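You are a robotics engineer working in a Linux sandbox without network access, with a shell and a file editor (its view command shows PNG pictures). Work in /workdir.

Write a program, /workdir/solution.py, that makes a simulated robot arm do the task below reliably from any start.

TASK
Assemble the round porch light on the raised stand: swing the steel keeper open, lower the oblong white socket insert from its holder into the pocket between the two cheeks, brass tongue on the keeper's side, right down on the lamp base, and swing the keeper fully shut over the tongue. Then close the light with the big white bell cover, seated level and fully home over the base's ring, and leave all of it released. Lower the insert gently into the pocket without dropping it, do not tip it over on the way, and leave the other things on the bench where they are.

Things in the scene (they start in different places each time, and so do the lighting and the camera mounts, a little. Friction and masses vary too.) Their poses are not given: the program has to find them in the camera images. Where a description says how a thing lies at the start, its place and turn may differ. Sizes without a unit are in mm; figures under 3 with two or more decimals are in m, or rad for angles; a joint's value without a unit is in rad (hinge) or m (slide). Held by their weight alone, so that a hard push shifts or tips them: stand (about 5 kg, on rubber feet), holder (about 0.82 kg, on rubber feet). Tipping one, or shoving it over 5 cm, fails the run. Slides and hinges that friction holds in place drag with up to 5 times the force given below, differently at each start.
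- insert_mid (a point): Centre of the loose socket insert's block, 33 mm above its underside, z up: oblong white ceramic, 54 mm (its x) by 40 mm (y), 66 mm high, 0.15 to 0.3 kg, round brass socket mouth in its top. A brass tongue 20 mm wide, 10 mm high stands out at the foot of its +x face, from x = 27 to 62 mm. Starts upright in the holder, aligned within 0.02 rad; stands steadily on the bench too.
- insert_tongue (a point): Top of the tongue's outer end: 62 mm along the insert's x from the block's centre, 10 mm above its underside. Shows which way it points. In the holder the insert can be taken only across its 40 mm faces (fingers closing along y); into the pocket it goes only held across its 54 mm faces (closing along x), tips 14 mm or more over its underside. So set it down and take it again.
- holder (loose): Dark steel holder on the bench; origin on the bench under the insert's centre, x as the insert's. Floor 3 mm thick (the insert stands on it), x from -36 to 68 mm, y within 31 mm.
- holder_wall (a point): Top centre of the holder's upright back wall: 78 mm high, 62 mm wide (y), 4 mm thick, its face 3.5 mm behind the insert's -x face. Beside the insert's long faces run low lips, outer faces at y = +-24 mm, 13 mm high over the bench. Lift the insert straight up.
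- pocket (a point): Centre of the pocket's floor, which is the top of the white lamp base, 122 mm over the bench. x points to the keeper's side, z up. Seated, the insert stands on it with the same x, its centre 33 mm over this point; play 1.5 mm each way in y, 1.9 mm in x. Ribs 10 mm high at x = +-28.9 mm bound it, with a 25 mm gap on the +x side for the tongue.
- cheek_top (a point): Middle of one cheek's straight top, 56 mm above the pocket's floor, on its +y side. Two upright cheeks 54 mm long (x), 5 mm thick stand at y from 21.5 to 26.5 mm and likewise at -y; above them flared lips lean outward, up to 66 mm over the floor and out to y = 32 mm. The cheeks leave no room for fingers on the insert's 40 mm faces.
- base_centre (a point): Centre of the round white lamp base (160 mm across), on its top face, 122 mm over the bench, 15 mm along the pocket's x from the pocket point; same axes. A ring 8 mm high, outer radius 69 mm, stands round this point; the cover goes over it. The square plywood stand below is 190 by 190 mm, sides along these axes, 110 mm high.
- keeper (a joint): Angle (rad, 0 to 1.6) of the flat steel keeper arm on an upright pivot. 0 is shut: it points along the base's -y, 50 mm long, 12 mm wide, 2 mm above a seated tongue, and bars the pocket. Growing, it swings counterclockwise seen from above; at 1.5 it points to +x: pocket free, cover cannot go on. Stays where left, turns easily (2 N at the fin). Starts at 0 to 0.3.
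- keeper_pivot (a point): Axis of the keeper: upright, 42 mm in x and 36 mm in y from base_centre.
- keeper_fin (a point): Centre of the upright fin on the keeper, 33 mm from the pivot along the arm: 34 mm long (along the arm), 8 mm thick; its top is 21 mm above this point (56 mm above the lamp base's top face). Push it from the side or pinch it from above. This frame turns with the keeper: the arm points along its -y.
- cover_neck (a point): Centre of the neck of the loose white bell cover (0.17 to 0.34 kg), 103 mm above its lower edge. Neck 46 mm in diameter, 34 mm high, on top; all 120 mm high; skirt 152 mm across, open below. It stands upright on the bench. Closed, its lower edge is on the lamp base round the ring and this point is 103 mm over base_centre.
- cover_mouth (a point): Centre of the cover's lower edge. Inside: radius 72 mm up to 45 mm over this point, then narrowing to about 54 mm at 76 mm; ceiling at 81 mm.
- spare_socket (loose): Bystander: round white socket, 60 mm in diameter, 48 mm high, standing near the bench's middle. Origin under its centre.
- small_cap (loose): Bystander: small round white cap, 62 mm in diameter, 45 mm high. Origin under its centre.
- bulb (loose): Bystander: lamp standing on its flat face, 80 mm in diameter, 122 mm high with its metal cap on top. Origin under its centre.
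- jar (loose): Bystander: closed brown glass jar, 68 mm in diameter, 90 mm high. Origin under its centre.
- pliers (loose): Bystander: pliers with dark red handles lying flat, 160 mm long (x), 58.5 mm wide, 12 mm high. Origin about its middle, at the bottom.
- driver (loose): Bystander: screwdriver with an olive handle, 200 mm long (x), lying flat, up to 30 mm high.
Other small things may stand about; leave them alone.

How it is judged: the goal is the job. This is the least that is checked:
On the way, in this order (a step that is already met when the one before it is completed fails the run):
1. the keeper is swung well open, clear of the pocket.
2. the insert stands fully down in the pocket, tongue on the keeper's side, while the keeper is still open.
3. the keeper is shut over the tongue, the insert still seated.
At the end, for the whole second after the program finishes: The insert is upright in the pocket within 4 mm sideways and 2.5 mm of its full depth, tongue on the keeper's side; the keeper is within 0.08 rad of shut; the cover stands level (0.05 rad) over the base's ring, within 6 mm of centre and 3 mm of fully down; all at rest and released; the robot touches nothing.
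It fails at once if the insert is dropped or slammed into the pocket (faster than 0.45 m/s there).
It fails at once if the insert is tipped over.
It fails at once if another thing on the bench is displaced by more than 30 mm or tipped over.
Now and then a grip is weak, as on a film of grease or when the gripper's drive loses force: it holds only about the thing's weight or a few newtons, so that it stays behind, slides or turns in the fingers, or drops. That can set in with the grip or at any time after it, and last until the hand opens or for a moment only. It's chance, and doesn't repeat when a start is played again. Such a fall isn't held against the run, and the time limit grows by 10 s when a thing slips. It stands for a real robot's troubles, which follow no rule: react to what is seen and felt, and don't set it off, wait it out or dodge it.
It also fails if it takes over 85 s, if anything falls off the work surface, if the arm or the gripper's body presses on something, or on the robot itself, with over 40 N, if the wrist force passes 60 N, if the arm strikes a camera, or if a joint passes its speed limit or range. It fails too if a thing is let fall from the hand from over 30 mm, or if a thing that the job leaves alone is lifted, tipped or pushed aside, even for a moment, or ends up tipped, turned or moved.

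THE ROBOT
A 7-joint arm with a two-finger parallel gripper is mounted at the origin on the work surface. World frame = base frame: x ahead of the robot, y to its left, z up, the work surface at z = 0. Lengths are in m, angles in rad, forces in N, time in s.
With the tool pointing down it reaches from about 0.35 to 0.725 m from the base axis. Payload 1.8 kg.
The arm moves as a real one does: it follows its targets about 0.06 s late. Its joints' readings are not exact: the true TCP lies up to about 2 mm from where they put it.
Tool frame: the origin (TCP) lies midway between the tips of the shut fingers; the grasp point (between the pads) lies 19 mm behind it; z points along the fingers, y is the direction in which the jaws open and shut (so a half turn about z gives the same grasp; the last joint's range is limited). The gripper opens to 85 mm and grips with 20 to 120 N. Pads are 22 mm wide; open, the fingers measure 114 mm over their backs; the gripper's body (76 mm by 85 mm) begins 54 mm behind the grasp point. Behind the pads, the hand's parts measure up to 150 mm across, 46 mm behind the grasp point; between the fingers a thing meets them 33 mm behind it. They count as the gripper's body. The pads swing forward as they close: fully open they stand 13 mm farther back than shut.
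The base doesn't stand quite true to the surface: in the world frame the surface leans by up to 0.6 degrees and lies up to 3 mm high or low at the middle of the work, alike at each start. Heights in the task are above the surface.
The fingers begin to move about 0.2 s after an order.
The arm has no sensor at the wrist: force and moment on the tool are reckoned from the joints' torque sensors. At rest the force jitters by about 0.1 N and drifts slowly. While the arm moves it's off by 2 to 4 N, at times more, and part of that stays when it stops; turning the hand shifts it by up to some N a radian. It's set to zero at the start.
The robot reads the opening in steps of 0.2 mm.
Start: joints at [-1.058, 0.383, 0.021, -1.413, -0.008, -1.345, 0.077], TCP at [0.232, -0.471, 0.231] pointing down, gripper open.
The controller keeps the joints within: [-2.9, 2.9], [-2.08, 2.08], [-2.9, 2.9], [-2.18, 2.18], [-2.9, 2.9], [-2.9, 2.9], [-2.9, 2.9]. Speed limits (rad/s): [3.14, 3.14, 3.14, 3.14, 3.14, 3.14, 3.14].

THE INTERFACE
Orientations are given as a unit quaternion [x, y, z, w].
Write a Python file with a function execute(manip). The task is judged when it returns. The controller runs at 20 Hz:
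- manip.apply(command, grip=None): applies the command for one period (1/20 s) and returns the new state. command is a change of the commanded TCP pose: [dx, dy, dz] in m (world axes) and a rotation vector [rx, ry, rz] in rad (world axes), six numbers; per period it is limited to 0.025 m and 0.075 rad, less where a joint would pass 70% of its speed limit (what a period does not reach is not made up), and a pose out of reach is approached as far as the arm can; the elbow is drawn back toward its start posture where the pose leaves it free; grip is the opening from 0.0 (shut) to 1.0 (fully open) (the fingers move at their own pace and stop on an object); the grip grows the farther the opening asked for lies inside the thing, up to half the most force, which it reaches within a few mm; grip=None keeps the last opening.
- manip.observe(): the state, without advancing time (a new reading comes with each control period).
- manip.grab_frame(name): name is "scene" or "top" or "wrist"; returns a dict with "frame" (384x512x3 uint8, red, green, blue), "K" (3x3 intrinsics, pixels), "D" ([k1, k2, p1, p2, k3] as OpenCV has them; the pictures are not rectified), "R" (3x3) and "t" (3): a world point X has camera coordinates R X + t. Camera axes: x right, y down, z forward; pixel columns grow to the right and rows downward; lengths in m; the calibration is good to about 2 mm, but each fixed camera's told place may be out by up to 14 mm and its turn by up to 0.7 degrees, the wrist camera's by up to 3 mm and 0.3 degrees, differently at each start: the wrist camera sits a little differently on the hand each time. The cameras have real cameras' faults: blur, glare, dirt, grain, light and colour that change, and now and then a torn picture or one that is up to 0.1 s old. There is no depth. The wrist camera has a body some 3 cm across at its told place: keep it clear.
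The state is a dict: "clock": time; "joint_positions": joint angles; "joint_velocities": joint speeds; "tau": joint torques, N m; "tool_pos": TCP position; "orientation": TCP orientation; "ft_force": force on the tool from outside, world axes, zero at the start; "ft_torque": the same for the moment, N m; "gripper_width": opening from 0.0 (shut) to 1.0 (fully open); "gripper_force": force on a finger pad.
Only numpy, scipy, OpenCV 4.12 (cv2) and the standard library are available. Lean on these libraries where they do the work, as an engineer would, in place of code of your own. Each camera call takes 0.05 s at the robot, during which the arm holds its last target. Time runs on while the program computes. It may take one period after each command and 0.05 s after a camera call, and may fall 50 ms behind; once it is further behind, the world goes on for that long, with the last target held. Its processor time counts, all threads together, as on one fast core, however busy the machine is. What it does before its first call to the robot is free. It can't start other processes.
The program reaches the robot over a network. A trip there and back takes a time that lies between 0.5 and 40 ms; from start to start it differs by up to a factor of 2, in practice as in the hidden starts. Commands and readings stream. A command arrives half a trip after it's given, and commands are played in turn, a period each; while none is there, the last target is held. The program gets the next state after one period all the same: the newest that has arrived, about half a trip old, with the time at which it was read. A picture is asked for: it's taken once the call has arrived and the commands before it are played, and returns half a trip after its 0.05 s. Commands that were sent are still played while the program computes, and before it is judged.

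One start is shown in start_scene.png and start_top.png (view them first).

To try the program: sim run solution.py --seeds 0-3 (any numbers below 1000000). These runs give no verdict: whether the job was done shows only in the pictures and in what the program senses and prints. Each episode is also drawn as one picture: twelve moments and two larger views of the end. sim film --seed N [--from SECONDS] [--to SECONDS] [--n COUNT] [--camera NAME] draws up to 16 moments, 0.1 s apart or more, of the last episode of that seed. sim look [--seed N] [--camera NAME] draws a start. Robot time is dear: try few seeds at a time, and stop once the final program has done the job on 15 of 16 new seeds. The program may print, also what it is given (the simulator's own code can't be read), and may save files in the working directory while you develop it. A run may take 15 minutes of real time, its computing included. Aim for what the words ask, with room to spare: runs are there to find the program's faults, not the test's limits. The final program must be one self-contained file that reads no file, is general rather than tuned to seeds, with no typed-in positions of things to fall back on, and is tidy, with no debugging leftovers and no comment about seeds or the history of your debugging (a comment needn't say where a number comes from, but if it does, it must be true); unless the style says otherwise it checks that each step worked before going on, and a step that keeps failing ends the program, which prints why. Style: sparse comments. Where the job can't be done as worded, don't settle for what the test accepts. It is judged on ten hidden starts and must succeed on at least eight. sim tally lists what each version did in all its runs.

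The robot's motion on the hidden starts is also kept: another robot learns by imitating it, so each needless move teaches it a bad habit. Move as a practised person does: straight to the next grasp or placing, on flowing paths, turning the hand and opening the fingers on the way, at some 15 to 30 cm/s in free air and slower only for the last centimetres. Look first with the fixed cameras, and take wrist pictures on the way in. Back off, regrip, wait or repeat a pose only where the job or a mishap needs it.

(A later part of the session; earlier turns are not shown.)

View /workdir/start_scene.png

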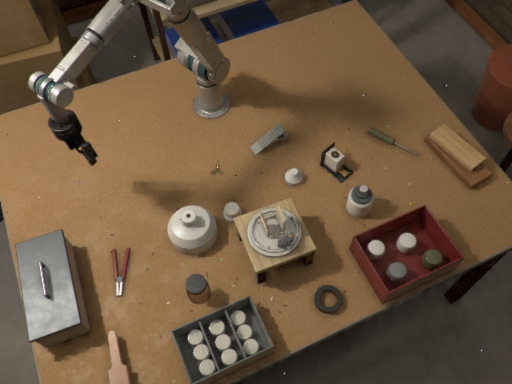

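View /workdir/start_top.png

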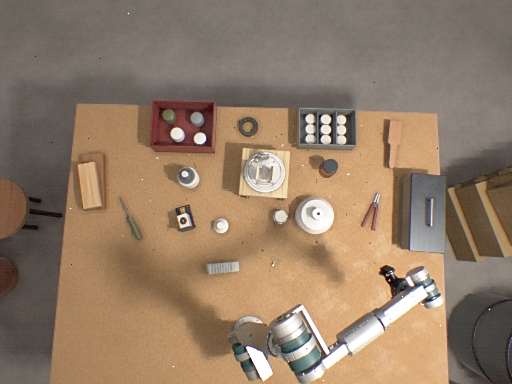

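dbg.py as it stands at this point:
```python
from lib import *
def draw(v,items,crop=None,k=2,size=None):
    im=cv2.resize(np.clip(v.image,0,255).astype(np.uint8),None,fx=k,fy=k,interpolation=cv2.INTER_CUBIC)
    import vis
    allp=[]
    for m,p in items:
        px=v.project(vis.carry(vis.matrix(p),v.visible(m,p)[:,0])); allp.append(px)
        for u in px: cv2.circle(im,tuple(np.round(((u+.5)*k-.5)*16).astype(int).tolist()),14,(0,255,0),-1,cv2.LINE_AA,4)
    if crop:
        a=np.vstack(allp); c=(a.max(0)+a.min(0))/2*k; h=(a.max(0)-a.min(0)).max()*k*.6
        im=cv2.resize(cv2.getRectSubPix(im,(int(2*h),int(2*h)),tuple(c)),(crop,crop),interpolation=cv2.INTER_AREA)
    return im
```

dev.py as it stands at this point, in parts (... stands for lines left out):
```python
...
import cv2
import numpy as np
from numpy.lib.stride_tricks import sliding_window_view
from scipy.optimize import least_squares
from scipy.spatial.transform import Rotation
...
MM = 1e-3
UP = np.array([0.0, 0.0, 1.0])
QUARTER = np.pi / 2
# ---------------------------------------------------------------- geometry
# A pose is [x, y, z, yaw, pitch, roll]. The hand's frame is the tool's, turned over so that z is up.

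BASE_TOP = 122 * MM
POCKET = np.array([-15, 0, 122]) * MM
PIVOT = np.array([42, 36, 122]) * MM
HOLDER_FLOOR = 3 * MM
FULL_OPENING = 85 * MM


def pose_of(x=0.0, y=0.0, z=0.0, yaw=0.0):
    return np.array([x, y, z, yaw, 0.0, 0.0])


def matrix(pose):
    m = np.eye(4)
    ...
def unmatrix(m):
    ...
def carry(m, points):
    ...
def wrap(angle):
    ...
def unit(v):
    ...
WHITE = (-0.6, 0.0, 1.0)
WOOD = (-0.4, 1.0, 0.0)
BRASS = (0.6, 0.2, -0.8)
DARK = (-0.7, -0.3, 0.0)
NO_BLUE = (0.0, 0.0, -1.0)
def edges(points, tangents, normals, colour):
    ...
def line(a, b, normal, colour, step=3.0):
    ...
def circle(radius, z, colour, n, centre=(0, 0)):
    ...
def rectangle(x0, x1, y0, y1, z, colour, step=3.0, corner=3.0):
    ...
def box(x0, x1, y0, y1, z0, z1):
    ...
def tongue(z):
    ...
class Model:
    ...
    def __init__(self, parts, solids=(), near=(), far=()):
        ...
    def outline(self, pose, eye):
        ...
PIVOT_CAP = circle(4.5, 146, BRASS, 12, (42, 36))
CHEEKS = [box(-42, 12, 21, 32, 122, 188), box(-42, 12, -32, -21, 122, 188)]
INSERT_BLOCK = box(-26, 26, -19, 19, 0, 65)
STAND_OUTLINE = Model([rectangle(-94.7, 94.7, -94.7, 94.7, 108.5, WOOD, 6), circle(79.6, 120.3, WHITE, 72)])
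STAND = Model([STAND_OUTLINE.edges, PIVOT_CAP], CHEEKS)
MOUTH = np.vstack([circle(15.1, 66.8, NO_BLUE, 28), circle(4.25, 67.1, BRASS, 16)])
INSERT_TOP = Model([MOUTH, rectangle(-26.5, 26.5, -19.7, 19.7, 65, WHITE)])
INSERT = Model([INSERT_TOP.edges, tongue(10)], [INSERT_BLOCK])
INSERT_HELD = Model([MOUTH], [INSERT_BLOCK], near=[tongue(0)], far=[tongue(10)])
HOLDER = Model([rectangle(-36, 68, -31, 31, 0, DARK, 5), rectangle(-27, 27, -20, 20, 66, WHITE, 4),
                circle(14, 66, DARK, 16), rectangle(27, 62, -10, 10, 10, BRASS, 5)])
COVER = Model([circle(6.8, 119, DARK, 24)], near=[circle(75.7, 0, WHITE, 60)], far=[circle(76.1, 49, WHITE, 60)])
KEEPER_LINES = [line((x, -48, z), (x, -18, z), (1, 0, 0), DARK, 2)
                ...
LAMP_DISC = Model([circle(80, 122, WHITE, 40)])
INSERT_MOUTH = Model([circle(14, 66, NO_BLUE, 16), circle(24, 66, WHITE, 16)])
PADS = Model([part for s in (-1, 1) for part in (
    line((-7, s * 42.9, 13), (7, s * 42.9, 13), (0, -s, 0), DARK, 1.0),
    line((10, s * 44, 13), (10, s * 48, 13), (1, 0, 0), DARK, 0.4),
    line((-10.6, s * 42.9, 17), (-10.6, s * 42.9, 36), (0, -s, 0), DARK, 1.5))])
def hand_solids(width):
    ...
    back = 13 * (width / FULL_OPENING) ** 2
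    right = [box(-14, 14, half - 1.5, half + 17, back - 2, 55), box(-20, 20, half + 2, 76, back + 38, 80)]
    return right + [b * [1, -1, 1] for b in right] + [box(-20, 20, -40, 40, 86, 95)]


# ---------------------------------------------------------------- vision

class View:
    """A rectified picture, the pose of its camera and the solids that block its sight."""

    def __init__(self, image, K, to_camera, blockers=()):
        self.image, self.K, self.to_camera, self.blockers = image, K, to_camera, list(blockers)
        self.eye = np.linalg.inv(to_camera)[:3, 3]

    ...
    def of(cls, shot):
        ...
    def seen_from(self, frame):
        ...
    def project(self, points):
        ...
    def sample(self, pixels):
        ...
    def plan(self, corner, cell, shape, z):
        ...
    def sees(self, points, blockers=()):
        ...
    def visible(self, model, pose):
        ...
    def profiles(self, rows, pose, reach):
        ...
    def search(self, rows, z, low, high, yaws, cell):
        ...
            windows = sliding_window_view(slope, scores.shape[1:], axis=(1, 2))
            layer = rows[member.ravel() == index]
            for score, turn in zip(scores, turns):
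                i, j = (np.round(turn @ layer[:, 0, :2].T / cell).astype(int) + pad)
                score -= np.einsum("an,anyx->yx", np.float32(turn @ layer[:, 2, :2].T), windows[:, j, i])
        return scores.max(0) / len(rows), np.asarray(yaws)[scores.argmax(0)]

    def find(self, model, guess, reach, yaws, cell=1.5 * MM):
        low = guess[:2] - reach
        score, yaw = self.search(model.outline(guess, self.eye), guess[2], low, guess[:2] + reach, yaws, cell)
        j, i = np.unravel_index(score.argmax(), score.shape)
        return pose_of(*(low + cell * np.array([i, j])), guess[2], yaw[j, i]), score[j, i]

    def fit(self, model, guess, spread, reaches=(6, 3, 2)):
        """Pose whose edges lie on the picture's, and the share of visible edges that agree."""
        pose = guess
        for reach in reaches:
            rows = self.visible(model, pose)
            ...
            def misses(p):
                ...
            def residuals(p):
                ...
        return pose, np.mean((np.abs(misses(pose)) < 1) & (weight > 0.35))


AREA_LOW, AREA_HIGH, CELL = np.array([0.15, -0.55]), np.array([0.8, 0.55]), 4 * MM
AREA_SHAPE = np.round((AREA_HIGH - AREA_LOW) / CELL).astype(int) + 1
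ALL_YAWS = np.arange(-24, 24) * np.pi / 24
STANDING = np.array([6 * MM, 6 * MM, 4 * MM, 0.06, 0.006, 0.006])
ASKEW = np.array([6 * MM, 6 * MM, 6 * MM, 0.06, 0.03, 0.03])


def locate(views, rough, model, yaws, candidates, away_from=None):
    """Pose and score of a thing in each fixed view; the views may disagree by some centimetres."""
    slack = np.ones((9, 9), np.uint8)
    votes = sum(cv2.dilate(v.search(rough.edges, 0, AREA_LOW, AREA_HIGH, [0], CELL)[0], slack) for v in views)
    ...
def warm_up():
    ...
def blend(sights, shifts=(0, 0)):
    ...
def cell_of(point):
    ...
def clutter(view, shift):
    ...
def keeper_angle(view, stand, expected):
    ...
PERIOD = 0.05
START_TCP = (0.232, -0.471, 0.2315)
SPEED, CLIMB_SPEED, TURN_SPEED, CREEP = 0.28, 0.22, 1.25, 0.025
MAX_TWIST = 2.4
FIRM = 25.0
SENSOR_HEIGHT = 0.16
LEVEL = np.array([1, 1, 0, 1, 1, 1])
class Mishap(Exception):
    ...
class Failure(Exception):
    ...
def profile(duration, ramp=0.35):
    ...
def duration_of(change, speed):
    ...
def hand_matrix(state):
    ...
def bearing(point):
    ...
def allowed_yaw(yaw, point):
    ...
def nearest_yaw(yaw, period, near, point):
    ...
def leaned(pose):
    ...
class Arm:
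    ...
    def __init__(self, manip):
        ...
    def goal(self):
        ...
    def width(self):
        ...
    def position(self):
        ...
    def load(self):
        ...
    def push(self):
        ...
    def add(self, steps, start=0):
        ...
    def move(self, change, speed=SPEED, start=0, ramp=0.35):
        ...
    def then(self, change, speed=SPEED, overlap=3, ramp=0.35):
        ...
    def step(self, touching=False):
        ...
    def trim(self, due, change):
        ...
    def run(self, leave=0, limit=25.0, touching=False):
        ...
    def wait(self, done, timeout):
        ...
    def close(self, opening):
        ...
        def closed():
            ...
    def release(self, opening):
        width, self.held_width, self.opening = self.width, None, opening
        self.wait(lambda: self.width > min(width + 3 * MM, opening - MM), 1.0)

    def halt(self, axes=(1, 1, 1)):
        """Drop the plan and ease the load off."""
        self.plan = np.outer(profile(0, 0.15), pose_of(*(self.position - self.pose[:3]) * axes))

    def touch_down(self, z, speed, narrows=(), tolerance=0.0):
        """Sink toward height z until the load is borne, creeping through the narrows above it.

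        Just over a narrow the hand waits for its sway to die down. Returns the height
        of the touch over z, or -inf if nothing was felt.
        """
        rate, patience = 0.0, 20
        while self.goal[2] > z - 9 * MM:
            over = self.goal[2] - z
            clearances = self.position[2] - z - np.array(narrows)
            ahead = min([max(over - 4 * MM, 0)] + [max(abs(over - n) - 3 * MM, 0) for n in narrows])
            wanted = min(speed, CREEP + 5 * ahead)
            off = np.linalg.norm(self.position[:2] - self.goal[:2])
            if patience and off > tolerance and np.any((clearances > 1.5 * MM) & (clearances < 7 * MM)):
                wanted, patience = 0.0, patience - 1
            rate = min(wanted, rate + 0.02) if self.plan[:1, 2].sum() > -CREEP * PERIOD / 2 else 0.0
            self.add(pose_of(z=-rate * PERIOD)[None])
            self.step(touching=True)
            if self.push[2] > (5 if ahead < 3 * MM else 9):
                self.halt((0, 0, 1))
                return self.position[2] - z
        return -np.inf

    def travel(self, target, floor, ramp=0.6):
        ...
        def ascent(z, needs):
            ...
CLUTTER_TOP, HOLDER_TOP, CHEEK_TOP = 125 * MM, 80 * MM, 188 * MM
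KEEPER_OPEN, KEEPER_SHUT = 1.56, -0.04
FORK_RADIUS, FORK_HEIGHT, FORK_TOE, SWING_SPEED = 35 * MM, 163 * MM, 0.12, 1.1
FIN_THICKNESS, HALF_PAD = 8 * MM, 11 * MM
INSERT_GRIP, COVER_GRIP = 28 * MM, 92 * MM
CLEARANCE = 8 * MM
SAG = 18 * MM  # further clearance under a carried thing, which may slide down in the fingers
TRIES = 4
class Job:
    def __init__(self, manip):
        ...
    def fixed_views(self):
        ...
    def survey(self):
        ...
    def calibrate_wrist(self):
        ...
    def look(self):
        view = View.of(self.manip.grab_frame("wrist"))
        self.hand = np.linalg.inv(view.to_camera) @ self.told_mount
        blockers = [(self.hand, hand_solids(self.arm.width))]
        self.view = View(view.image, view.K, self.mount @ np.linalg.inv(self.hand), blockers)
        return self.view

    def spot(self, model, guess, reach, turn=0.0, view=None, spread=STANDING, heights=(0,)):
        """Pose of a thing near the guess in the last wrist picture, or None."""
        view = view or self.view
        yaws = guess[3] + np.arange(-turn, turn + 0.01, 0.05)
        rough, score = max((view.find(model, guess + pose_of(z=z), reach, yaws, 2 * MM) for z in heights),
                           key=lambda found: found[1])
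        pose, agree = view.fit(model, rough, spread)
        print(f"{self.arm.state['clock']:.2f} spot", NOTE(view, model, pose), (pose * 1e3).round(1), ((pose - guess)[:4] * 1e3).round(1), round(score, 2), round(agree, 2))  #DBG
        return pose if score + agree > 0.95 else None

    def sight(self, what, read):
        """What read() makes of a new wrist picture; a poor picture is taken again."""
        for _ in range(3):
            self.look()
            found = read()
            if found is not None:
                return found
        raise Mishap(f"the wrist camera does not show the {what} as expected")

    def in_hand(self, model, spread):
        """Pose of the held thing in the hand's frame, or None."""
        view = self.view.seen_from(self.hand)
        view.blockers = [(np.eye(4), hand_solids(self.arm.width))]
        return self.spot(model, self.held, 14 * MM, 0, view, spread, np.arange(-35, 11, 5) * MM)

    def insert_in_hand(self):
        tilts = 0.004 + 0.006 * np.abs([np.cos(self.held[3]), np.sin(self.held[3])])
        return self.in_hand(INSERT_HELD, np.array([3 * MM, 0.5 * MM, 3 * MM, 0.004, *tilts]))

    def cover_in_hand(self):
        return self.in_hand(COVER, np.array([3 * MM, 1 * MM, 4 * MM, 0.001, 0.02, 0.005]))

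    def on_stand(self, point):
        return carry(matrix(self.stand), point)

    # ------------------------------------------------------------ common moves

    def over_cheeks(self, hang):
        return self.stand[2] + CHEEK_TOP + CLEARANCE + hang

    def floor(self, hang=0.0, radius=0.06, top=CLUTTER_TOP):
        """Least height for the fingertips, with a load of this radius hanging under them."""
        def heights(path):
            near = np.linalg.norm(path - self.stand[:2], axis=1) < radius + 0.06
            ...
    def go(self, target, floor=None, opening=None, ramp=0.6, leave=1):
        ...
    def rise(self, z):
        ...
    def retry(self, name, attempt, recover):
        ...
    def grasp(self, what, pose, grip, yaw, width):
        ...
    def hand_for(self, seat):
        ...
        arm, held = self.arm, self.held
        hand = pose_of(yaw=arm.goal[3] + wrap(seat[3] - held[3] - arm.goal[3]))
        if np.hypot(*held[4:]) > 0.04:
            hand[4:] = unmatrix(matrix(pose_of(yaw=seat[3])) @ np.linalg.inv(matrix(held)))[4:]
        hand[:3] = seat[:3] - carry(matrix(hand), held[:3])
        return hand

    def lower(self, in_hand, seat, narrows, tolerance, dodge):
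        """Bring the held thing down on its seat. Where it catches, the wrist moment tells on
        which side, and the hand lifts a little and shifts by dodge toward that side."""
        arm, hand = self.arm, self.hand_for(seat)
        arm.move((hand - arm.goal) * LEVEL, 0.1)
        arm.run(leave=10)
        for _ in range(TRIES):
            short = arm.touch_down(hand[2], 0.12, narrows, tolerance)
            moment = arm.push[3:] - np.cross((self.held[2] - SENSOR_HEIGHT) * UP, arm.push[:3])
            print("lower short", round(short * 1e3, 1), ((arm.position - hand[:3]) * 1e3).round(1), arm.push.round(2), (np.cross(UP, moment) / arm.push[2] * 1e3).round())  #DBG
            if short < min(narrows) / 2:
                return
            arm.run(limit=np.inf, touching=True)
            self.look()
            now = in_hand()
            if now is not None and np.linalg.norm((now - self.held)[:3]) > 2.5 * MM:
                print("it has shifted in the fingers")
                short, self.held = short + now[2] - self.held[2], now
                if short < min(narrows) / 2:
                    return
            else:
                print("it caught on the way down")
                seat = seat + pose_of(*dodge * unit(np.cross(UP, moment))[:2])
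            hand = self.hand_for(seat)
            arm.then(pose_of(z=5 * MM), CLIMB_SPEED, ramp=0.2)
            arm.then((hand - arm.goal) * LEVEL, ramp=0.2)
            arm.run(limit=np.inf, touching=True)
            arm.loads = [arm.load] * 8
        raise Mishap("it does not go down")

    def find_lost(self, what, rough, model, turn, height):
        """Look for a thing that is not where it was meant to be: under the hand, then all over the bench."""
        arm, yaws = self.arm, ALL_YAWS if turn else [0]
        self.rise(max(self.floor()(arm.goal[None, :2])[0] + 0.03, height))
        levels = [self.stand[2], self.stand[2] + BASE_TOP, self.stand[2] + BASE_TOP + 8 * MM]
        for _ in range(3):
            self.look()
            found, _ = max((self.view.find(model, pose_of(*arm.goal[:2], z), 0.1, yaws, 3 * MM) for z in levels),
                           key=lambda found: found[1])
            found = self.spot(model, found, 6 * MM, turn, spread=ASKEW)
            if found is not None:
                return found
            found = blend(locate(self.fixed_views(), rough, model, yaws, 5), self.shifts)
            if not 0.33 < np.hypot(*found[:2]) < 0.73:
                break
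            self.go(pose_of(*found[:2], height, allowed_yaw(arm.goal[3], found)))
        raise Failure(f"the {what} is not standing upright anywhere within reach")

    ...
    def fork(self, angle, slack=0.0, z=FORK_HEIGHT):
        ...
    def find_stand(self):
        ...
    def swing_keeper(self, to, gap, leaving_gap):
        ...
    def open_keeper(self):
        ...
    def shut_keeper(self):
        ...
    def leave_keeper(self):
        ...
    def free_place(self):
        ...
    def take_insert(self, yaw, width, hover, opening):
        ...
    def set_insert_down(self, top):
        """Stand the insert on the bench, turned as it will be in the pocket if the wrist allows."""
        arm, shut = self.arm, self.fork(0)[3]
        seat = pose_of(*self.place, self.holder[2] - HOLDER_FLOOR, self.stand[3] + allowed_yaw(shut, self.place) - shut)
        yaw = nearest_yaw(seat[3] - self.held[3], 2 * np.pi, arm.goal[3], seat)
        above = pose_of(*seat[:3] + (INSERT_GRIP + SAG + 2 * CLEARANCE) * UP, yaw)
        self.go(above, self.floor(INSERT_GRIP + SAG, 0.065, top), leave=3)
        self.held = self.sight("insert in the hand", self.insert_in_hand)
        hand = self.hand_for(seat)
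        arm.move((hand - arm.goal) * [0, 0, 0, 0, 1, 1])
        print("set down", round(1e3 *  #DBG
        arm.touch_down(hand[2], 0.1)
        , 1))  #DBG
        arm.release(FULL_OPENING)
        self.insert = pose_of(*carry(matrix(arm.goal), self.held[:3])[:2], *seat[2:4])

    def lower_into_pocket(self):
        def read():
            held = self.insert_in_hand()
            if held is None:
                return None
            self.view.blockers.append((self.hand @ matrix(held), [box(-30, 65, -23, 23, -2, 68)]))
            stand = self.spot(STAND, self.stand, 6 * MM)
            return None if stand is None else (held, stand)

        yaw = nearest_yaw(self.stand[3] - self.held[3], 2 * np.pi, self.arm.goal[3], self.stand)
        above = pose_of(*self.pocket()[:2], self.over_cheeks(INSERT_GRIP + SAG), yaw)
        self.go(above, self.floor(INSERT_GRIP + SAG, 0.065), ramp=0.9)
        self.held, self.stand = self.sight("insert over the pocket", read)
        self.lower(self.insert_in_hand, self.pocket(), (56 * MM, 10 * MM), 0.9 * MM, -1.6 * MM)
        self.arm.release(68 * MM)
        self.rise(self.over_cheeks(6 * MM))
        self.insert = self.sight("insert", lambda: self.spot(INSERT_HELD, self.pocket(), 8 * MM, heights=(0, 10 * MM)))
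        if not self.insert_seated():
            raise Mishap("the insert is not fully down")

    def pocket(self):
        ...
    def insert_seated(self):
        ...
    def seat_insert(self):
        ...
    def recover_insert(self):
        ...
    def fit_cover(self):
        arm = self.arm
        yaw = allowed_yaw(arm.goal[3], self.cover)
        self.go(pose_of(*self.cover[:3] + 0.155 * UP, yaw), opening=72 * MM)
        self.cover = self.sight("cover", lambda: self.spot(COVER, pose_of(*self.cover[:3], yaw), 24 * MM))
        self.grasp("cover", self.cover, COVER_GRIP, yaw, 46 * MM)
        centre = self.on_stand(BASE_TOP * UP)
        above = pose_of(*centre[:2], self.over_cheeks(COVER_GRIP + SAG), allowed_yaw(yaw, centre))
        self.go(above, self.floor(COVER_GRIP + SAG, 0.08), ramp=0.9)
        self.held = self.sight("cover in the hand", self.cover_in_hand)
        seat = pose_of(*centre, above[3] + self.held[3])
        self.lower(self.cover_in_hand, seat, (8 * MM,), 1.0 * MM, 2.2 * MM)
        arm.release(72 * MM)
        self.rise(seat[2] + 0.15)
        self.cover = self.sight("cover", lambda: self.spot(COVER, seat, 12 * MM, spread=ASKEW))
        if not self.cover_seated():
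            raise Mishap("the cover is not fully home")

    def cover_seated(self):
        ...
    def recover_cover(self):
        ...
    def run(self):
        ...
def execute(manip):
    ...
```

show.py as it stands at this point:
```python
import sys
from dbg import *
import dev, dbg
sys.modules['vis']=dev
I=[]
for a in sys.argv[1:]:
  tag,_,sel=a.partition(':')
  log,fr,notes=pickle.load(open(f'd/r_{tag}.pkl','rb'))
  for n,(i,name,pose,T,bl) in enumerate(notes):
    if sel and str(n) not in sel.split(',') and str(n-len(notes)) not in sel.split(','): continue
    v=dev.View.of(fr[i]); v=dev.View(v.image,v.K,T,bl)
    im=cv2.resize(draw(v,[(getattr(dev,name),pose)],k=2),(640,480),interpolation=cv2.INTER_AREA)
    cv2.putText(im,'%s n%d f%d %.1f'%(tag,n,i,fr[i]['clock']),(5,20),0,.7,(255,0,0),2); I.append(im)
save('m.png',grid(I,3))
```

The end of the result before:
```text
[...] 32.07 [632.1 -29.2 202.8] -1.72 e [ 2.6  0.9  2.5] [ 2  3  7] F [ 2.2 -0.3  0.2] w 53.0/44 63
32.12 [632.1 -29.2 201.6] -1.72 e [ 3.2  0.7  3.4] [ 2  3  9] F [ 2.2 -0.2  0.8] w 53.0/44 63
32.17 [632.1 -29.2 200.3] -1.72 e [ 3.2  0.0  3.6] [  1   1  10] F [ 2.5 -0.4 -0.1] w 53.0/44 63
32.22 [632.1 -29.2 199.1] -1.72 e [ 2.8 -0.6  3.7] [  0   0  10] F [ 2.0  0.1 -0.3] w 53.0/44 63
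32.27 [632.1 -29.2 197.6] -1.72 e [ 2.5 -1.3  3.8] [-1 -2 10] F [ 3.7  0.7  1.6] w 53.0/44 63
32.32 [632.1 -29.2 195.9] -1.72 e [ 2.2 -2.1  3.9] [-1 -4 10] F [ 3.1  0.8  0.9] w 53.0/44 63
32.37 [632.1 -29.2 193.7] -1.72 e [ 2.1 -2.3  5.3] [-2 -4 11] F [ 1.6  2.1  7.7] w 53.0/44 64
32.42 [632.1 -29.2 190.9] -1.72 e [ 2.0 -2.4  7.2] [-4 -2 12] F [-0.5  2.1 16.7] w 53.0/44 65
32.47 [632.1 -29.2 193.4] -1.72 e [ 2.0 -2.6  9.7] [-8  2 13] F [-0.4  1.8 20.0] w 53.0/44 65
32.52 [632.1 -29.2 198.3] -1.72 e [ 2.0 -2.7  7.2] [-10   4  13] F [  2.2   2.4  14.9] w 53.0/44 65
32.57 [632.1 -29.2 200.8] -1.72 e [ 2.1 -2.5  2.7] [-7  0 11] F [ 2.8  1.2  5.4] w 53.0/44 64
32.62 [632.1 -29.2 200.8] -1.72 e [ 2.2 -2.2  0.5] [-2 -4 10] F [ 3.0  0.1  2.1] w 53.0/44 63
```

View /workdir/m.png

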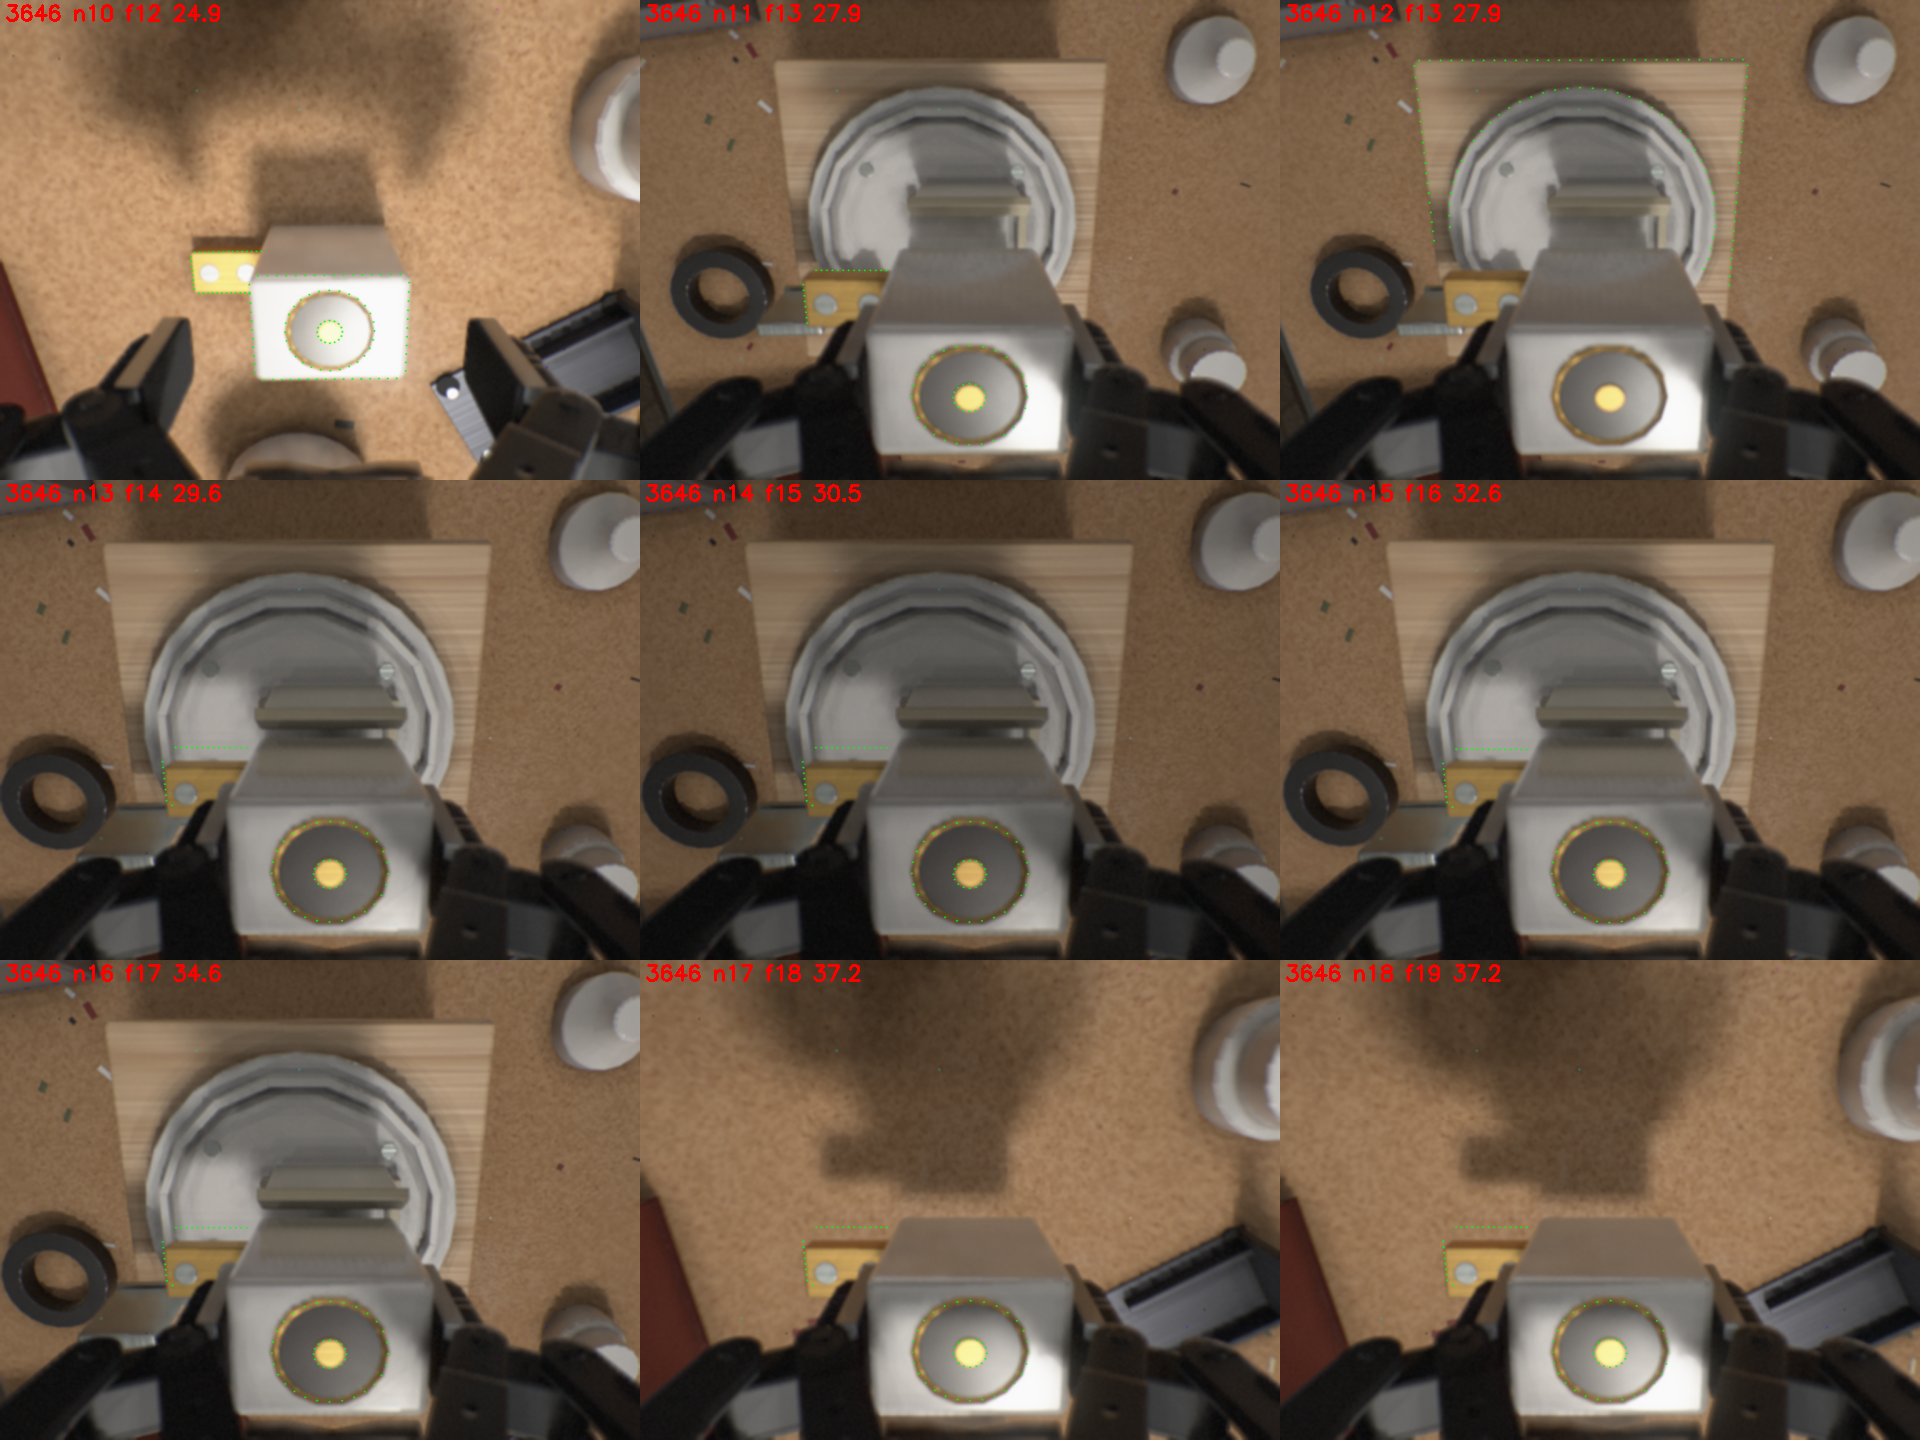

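```bash
cd /workdir && python3 - <<'E'
s=open('dev.py').read()
def R(a,b):
    global s
    assert s.count(a)==1,(s.count(a),a); s=s.replace(a,b)
def B(a,b,new):
    global s
    i=s.index(a); j=s.index(b,i); s=s[:i]+new+s[j:]
R('''    def find(self, model, guess, reach, yaws, cell=1.5 * MM):
        low = guess[:2] - reach
        score, yaw = self.search(model.outline(guess, self.eye), guess[2], low, guess[:2] + reach, yaws, cell)
        j, i = np.unravel_index(score.argmax(), score.shape)
        return pose_of(*(low + cell * np.array([i, j])), guess[2], yaw[j, i]), score[j, i]
''','''    def find(self, model, guess, reach, yaws, cell=2 * MM, heights=(0,)):
        """Best upright pose within reach of the guess, or at these heights over it, and its score."""
        rows, low, found = model.outline(guess, self.eye), guess[:2] - reach, []
        for z in guess[2] + np.array(heights):
            score, yaw = self.search(rows, z, low, guess[:2] + reach, yaws, cell)
            j, i = np.unravel_index(score.argmax(), score.shape)
            found.append((pose_of(*(low + cell * np.array([i, j])), z, yaw[j, i]), score[j, i]))
        return best_of(found)
''')
R('''class View:''','''def best_of(scored):
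    return max(scored, key=lambda item: item[1])


class View:''')
B('    def spot(self','    def sight','''    def spot(self, model, guess, reach, turn=0.0, spread=STANDING, heights=(0,)):
        """Pose of a thing near the guess in the last wrist picture, or None."""
        yaws = guess[3] + np.arange(-turn, turn + 0.01, 0.05)
        rough, score = self.view.find(model, guess, reach, yaws, heights=heights)
        pose, agree = self.view.fit(model, rough, spread)
        print(f"{self.arm.state['clock']:.2f} spot", NOTE(self.view, model, pose), (pose * 1e3).round(1), ((pose - guess)[:4] * 1e3).round(1), round(score, 2), round(agree, 2))  #DBG
        return pose if score + agree > FAIR_MATCH else None

''')
B('    def in_hand(self','    def insert_in_hand','''    def in_hand(self, model, spread):
        """Pose of the held thing in the hand's frame, or None. It may have slid down or turned between the pads."""
        view = self.view.seen_from(self.hand)
        view.blockers = [(np.eye(4), hand_solids(self.arm.width))]
        guess, heights = pose_of(z=self.held[2], yaw=self.held[3]), np.arange(-35, 11, 5) * MM

        def turned_by(angle):
            frame = matrix(np.r_[GRASP_POINT, 0, angle, 0]) @ matrix(pose_of(*-GRASP_POINT))
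            pose, score = view.seen_from(frame).find(model, guess, 14 * MM, guess[3:4], heights=heights)
            return unmatrix(frame @ matrix(pose)), score

        for angles in ([0], np.arange(-6, 7) * 0.05):
            rough, score = best_of(map(turned_by, angles))
            pose, agree = view.fit(model, rough, spread)
            print(f"{self.arm.state['clock']:.2f} hand", NOTE(view, model, pose), (pose * 1e3).round(1), len(angles), round(score, 2), round(agree, 2))  #DBG
            if score + agree > GOOD_MATCH:
                break
        return pose if score + agree > FAIR_MATCH else None

''')
R('FULL_OPENING = 85 * MM\n','FULL_OPENING = 85 * MM\nGRASP_POINT = 19 * MM * UP\n')
R('ASKEW = np','FAIR_MATCH, GOOD_MATCH = 0.95, 1.2\nASKEW = np')
B("            found, _ = max((self.view.find","            found = self.spot",'''            found, _ = self.view.find(model, pose_of(*arm.goal[:2], self.stand[2]), 0.1, yaws, 3 * MM, levels)
''')
R("levels = [self.stand[2], self.stand[2] + BASE_TOP, self.stand[2] + BASE_TOP + 8 * MM]","levels = (0, BASE_TOP, BASE_TOP + 8 * MM)")
B("        rate, patience = 0.0, 20","            rate = min(",'''        rate, patience, narrows = 0.0, 12, z + np.array(list(narrows))
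        while self.goal[2] > z - 9 * MM:
            over = self.position[2] - narrows
            free = np.r_[self.goal[2] - z - 4 * MM, np.maximum(self.goal[2] - narrows, -over) - 3 * MM]
            ahead = max(free.min(), 0)
            wanted = min(speed, CREEP + 5 * ahead)
            swaying = np.linalg.norm(self.position[:2] - self.goal[:2]) > MM
            if patience and swaying and np.any((over > 1.5 * MM) & (over < 7 * MM)):
                wanted, patience = 0.0, patience - 1
''')
R("speed, narrows=(), tolerance=0.0)","speed, narrows=())")
B('    def lower(self','    def find_lost','''    def lower(self, in_hand, seat, narrows):
        """Bring the held thing down on its seat. narrows maps each height at which it may catch to
        the sidestep that frees it: along the seat's axes, toward the side that bears the load."""
        arm, hand, axes = self.arm, self.hand_for(seat), matrix(seat)[:2, :2]
        arm.move((hand - arm.goal) * LEVEL, 0.1)
        arm.run(leave=10)
        for _ in range(TRIES):
            short = arm.touch_down(hand[2], 0.12, narrows)
            moment = arm.push[3:] - np.cross((self.held[2] - SENSOR_HEIGHT) * UP, arm.push[:3])
            print("lower short", round(short * 1e3, 1), ((arm.position - hand[:3]) * 1e3).round(1), arm.push.round(2), (np.cross(UP, moment) / arm.push[2] * 1e3).round())  #DBG
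            if short < min(narrows) / 2:
                return
            arm.run(limit=np.inf, touching=True)
            self.look()
            held = in_hand()
            if held is not None and np.linalg.norm((held - self.held)[:3]) > 2 * MM:
                print("it has shifted in the fingers")
                short, self.held = short + held[2] - self.held[2], held
                if short < min(narrows) / 2:
                    return
            print("it caught on the way down")
            step = np.array(narrows[min(narrows, key=lambda height: abs(height - short))])
            seat = seat + pose_of(*axes @ (step * unit(np.cross(UP, moment)[:2] @ axes * (step != 0))))
            hand = self.hand_for(seat)
            arm.then(pose_of(z=6 * MM), CLIMB_SPEED, ramp=0.2)
            arm.then((hand - arm.goal) * LEVEL, 0.05, overlap=2)
            arm.run(limit=np.inf, touching=True)
            arm.loads = [arm.load] * 8
        raise Mishap("it does not go down")

''')
R("(56 * MM, 10 * MM), 0.9 * MM, -1.6 * MM)","POCKET_NARROWS)")
R("(8 * MM,), 1.0 * MM, 2.2 * MM)","RING_NARROWS)")
R("TRIES = 4\n","""POCKET_NARROWS = {56 * MM: (0, -1.8 * MM), 10 * MM: (-2 * MM, 0)}
RING_NARROWS = {8 * MM: (2.2 * MM, 2.2 * MM)}
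TRIES = 4
""")
R('''        self.held = self.sight("insert in the hand", self.insert_in_hand)
''','''        self.look()
        held = self.insert_in_hand()
        self.held, speed = (self.held, CREEP) if held is None else (held, 0.1)
''')
R("arm.touch_down(hand[2], 0.1)","arm.touch_down(hand[2], speed)")
open('dev.py','w').write(s)
E
cat > t13.py <<'E'
import sys,time,types,glob
from dbg import *
import dev
from dev import *
np.set_printoptions(precision=1,suppress=True,linewidth=170)
dev.NOTE=lambda *a:''
for tag in sys.argv[1:]:
    log,fr,notes=pickle.load(open(f'd/r_{tag}.pkl','rb')); seen=set()
    for i,name,pose,T,bl in notes:
        if np.linalg.norm(pose[:2])>0.05 or i in seen: continue
        seen.add(i); v=View.of(fr[i]); j=Job.__new__(Job); j.view=View(v.image,v.K,T); j.hand=np.eye(4)
        st=[l[0] for l in log if l[0]['clock']<=fr[i]['clock']][-1]
        j.arm=types.SimpleNamespace(width=st['gripper_width']*.085,state=st)
        j.held=pose_of(z=-.092 if name=='COVER' else -.028,yaw=round(pose[3]/QUARTER)*QUARTER)
        dev.GOOD_MATCH=9; t=time.process_time(); (j.cover_in_hand if name=='COVER' else j.insert_in_hand)(); print('   ',tag,name,round(time.process_time()-t,2))
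E
python3 t13.py 3646 9c39 9de5 060d 397e
```

```text
14.28 hand  [ -0.3   0.4 -27.8   7.1   6.    5.7] 1 0.69 0.96
14.28 hand  [ -0.3   0.4 -27.8   7.1   6.    5.7] 13 0.69 0.96
    3646 INSERT_HELD 0.39
20.19 hand  [  -1.3   -0.   -25.3 1571.6    2.1   12.6] 1 0.64 0.73
20.19 hand  [  -1.3   -0.   -25.3 1571.6    2.1   12.6] 13 0.64 0.73
    3646 INSERT_HELD 0.47
23.15 hand  [  -2.    -0.1  -25.9 1571.6    1.3   14.9] 1 0.59 0.88
23.15 hand  [  -2.    -0.1  -25.9 1571.6    1.3   14.9] 13 0.59 0.88
    3646 INSERT_HELD 0.42
27.95 hand  [  -0.3   -0.2  -27.9 1569.7    5.8    6.1] 1 0.68 0.86
27.95 hand  [  -0.3   -0.2  -27.9 1569.7    5.8    6.1] 13 0.68 0.86
    3646 INSERT_HELD 0.41
29.56 hand  [  -7.6    2.4  -35.4 1572.1   -3.    11.9] 1 0.43 0.36
29.56 hand  [  -4.7   -0.3  -26.8 1570.8    6.8  103.5] 13 0.65 0.82
    3646 INSERT_HELD 0.47
30.51 hand  [   0.9   -0.3  -27.8 1570.8    4.5    4.8] 1 0.43 0.42
30.51 hand  [  -4.7   -0.4  -27.  1570.7    6.9  101.6] 13 0.64 0.82
    3646 INSERT_HELD 0.44
32.62 hand  [   0.2   -0.2  -28.1 1570.7    3.5   11.4] 1 0.44 0.43
32.62 hand  [  -4.8   -0.3  -27.1 1570.5    6.6  100.4] 13 0.65 0.79
    3646 INSERT_HELD 0.42
34.57 hand  [   0.9   -0.3  -27.7 1570.8    4.9    6.1] 1 0.42 0.45
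34.57 hand  [  -4.8   -0.3  -27.1 1570.7    6.2  100.8] 13 0.64 0.77
    3646 INSERT_HELD 0.41
37.17 hand  [   1.9    0.   -26.3 1570.9    0.8    9.8] 1 0.41 0.42
37.17 hand  [  -5.4   -0.3  -28.  1571.     5.1  101. ] 13 0.56 0.83
    3646 INSERT_HELD 0.44
37.17 hand  [   1.9    0.   -26.3 1570.9    0.7    9.2] 1 0.41 0.43
37.17 hand  [  -5.4   -0.4  -28.  1571.1    5.1  101.6] 13 0.56 0.82
    3646 INSERT_HELD 0.46
37.17 hand  [   1.7    0.   -26.5 1570.9    0.5    9.2] 1 0.4 0.43
37.17 hand  [  -5.3   -0.4  -27.9 1570.9    5.7  100.7] 13 0.56 0.82
    3646 INSERT_HELD 0.48
38.33 hand  [   1.8    0.   -26.4 1571.     0.7    8.8] 1 0.4 0.42
38.33 hand  [  -5.2   -0.4  -27.8 1570.6    5.7   99.9] 13 0.56 0.77
    3646 INSERT_HELD 0.44
38.33 hand  [   1.9    0.   -26.3 1570.9    0.7    9.9] 1 0.39 0.42
38.33 hand  [  -5.1   -0.4  -27.8 1570.5    5.8   98.5] 13 0.56 0.89
    3646 INSERT_HELD 0.45
38.33 hand  [   1.6   -0.1  -26.6 1570.9    1.7   10.6] 1 0.4 0.45
38.33 hand  [  -5.3   -0.4  -27.9 1570.8    5.5   99.3] 13 0.56 0.89
    3646 INSERT_HELD 0.48
12.65 hand  [ -1.3   0.  -49.    0.6  11.1   0.5] 1 0.59 0.89
12.65 hand  [ -1.3   0.  -49.    0.6  11.1   0.5] 13 0.59 0.89
    9c39 INSERT_HELD 0.42
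18.16 hand  [  -2.     0.1  -46.1 1571.    -2.3    8. ] 1 0.7 0.95
18.16 hand  [  -2.     0.1  -46.1 1571.    -2.3    8. ] 13 0.7 0.95
    9c39 INSERT_HELD 0.51
20.46 hand  [  -2.5    0.   -46.  1572.1   -1.4   14.6] 1 0.66 0.91
20.46 hand  [  -2.5    0.   -46.  1572.1   -1.4   14.6] 13 0.66 0.91
    9c39 INSERT_HELD 0.43
31.18 hand  [   0.4    0.8 -105.6    0.    -2.5    6.5] 1 0.64 0.88
31.18 hand  [   0.4    0.8 -105.6    0.    -2.5    6.5] 13 0.64 0.88
    9c39 COVER 0.33
32.98 hand  [  -0.2    0.5 -105.6   -0.     2.1    4. ] 1 0.62 0.74
32.98 hand  [   4.5    0.3 -105.4    0.   -38.5    2.5] 13 0.66 0.5
    9c39 COVER 0.38
11.48 hand  [ -1.6  -0.  -27.7  -1.4  16.4   0. ] 1 0.56 0.7
11.48 hand  [ -1.8  -0.2 -33.   -0.9 -40.7   0.4] 13 0.57 0.45
    9de5 INSERT_HELD 0.39
17.89 hand  [  -1.1   -0.2  -28.1 1570.5    2.6    6.3] 1 0.68 1.0
17.89 hand  [  -1.1   -0.2  -28.1 1570.5    2.6    6.3] 13 0.68 1.0
    9de5 INSERT_HELD 0.47
31.26 hand  [  0.6   0.2 -90.8   0.   -3.4   2.3] 1 0.57 0.79
31.26 hand  [ -2.4   0.1 -86.5  -0.   48.4   0.8] 13 0.58 0.46
    9de5 COVER 0.38
11.37 hand  [ -1.8   0.7 -27.4   2.2  10.7   8.6] 1 0.54 0.82
11.37 hand  [ -1.9   1.  -32.6  -2.5 -47.3   0.6] 13 0.54 0.6
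    060d INSERT_HELD 0.46
17.27 hand  [  -1.1   -0.3  -27.5 1570.9    4.9    9.7] 1 0.66 0.82
17.27 hand  [  -1.1   -0.3  -27.5 1570.9    4.9    9.7] 13 0.66 0.82
    060d INSERT_HELD 0.49
29.99 hand  [ -0.3   0.5 -91.4   0.   -3.9   3.6] 1 0.53 0.73
29.99 hand  [ -24.    -0.1 -110.1   -0.    98.1    1.2] 13 0.61 0.33
    060d COVER 0.43
12.21 hand  [  1.   -0.1 -26.1   0.7  -0.    0.7] 1 0.64 0.77
12.21 hand  [  1.   -0.1 -26.1   0.7  -0.    0.7] 13 0.64 0.77
    397e INSERT_HELD 0.47
18.23 hand  [  -1.7   -0.2  -26.3 1571.     2.2    7.1] 1 0.67 0.89
18.23 hand  [  -1.7   -0.2  -26.3 1571.     2.2    7.1] 13 0.67 0.89
    397e INSERT_HELD 0.51
30.42 hand  [  0.4   0.7 -91.1   0.   -0.8   6.1] 1 0.61 0.79
30.42 hand  [  0.4   0.7 -91.1   0.   -0.8   6.1] 13 0.61 0.79
    397e COVER 0.42
```

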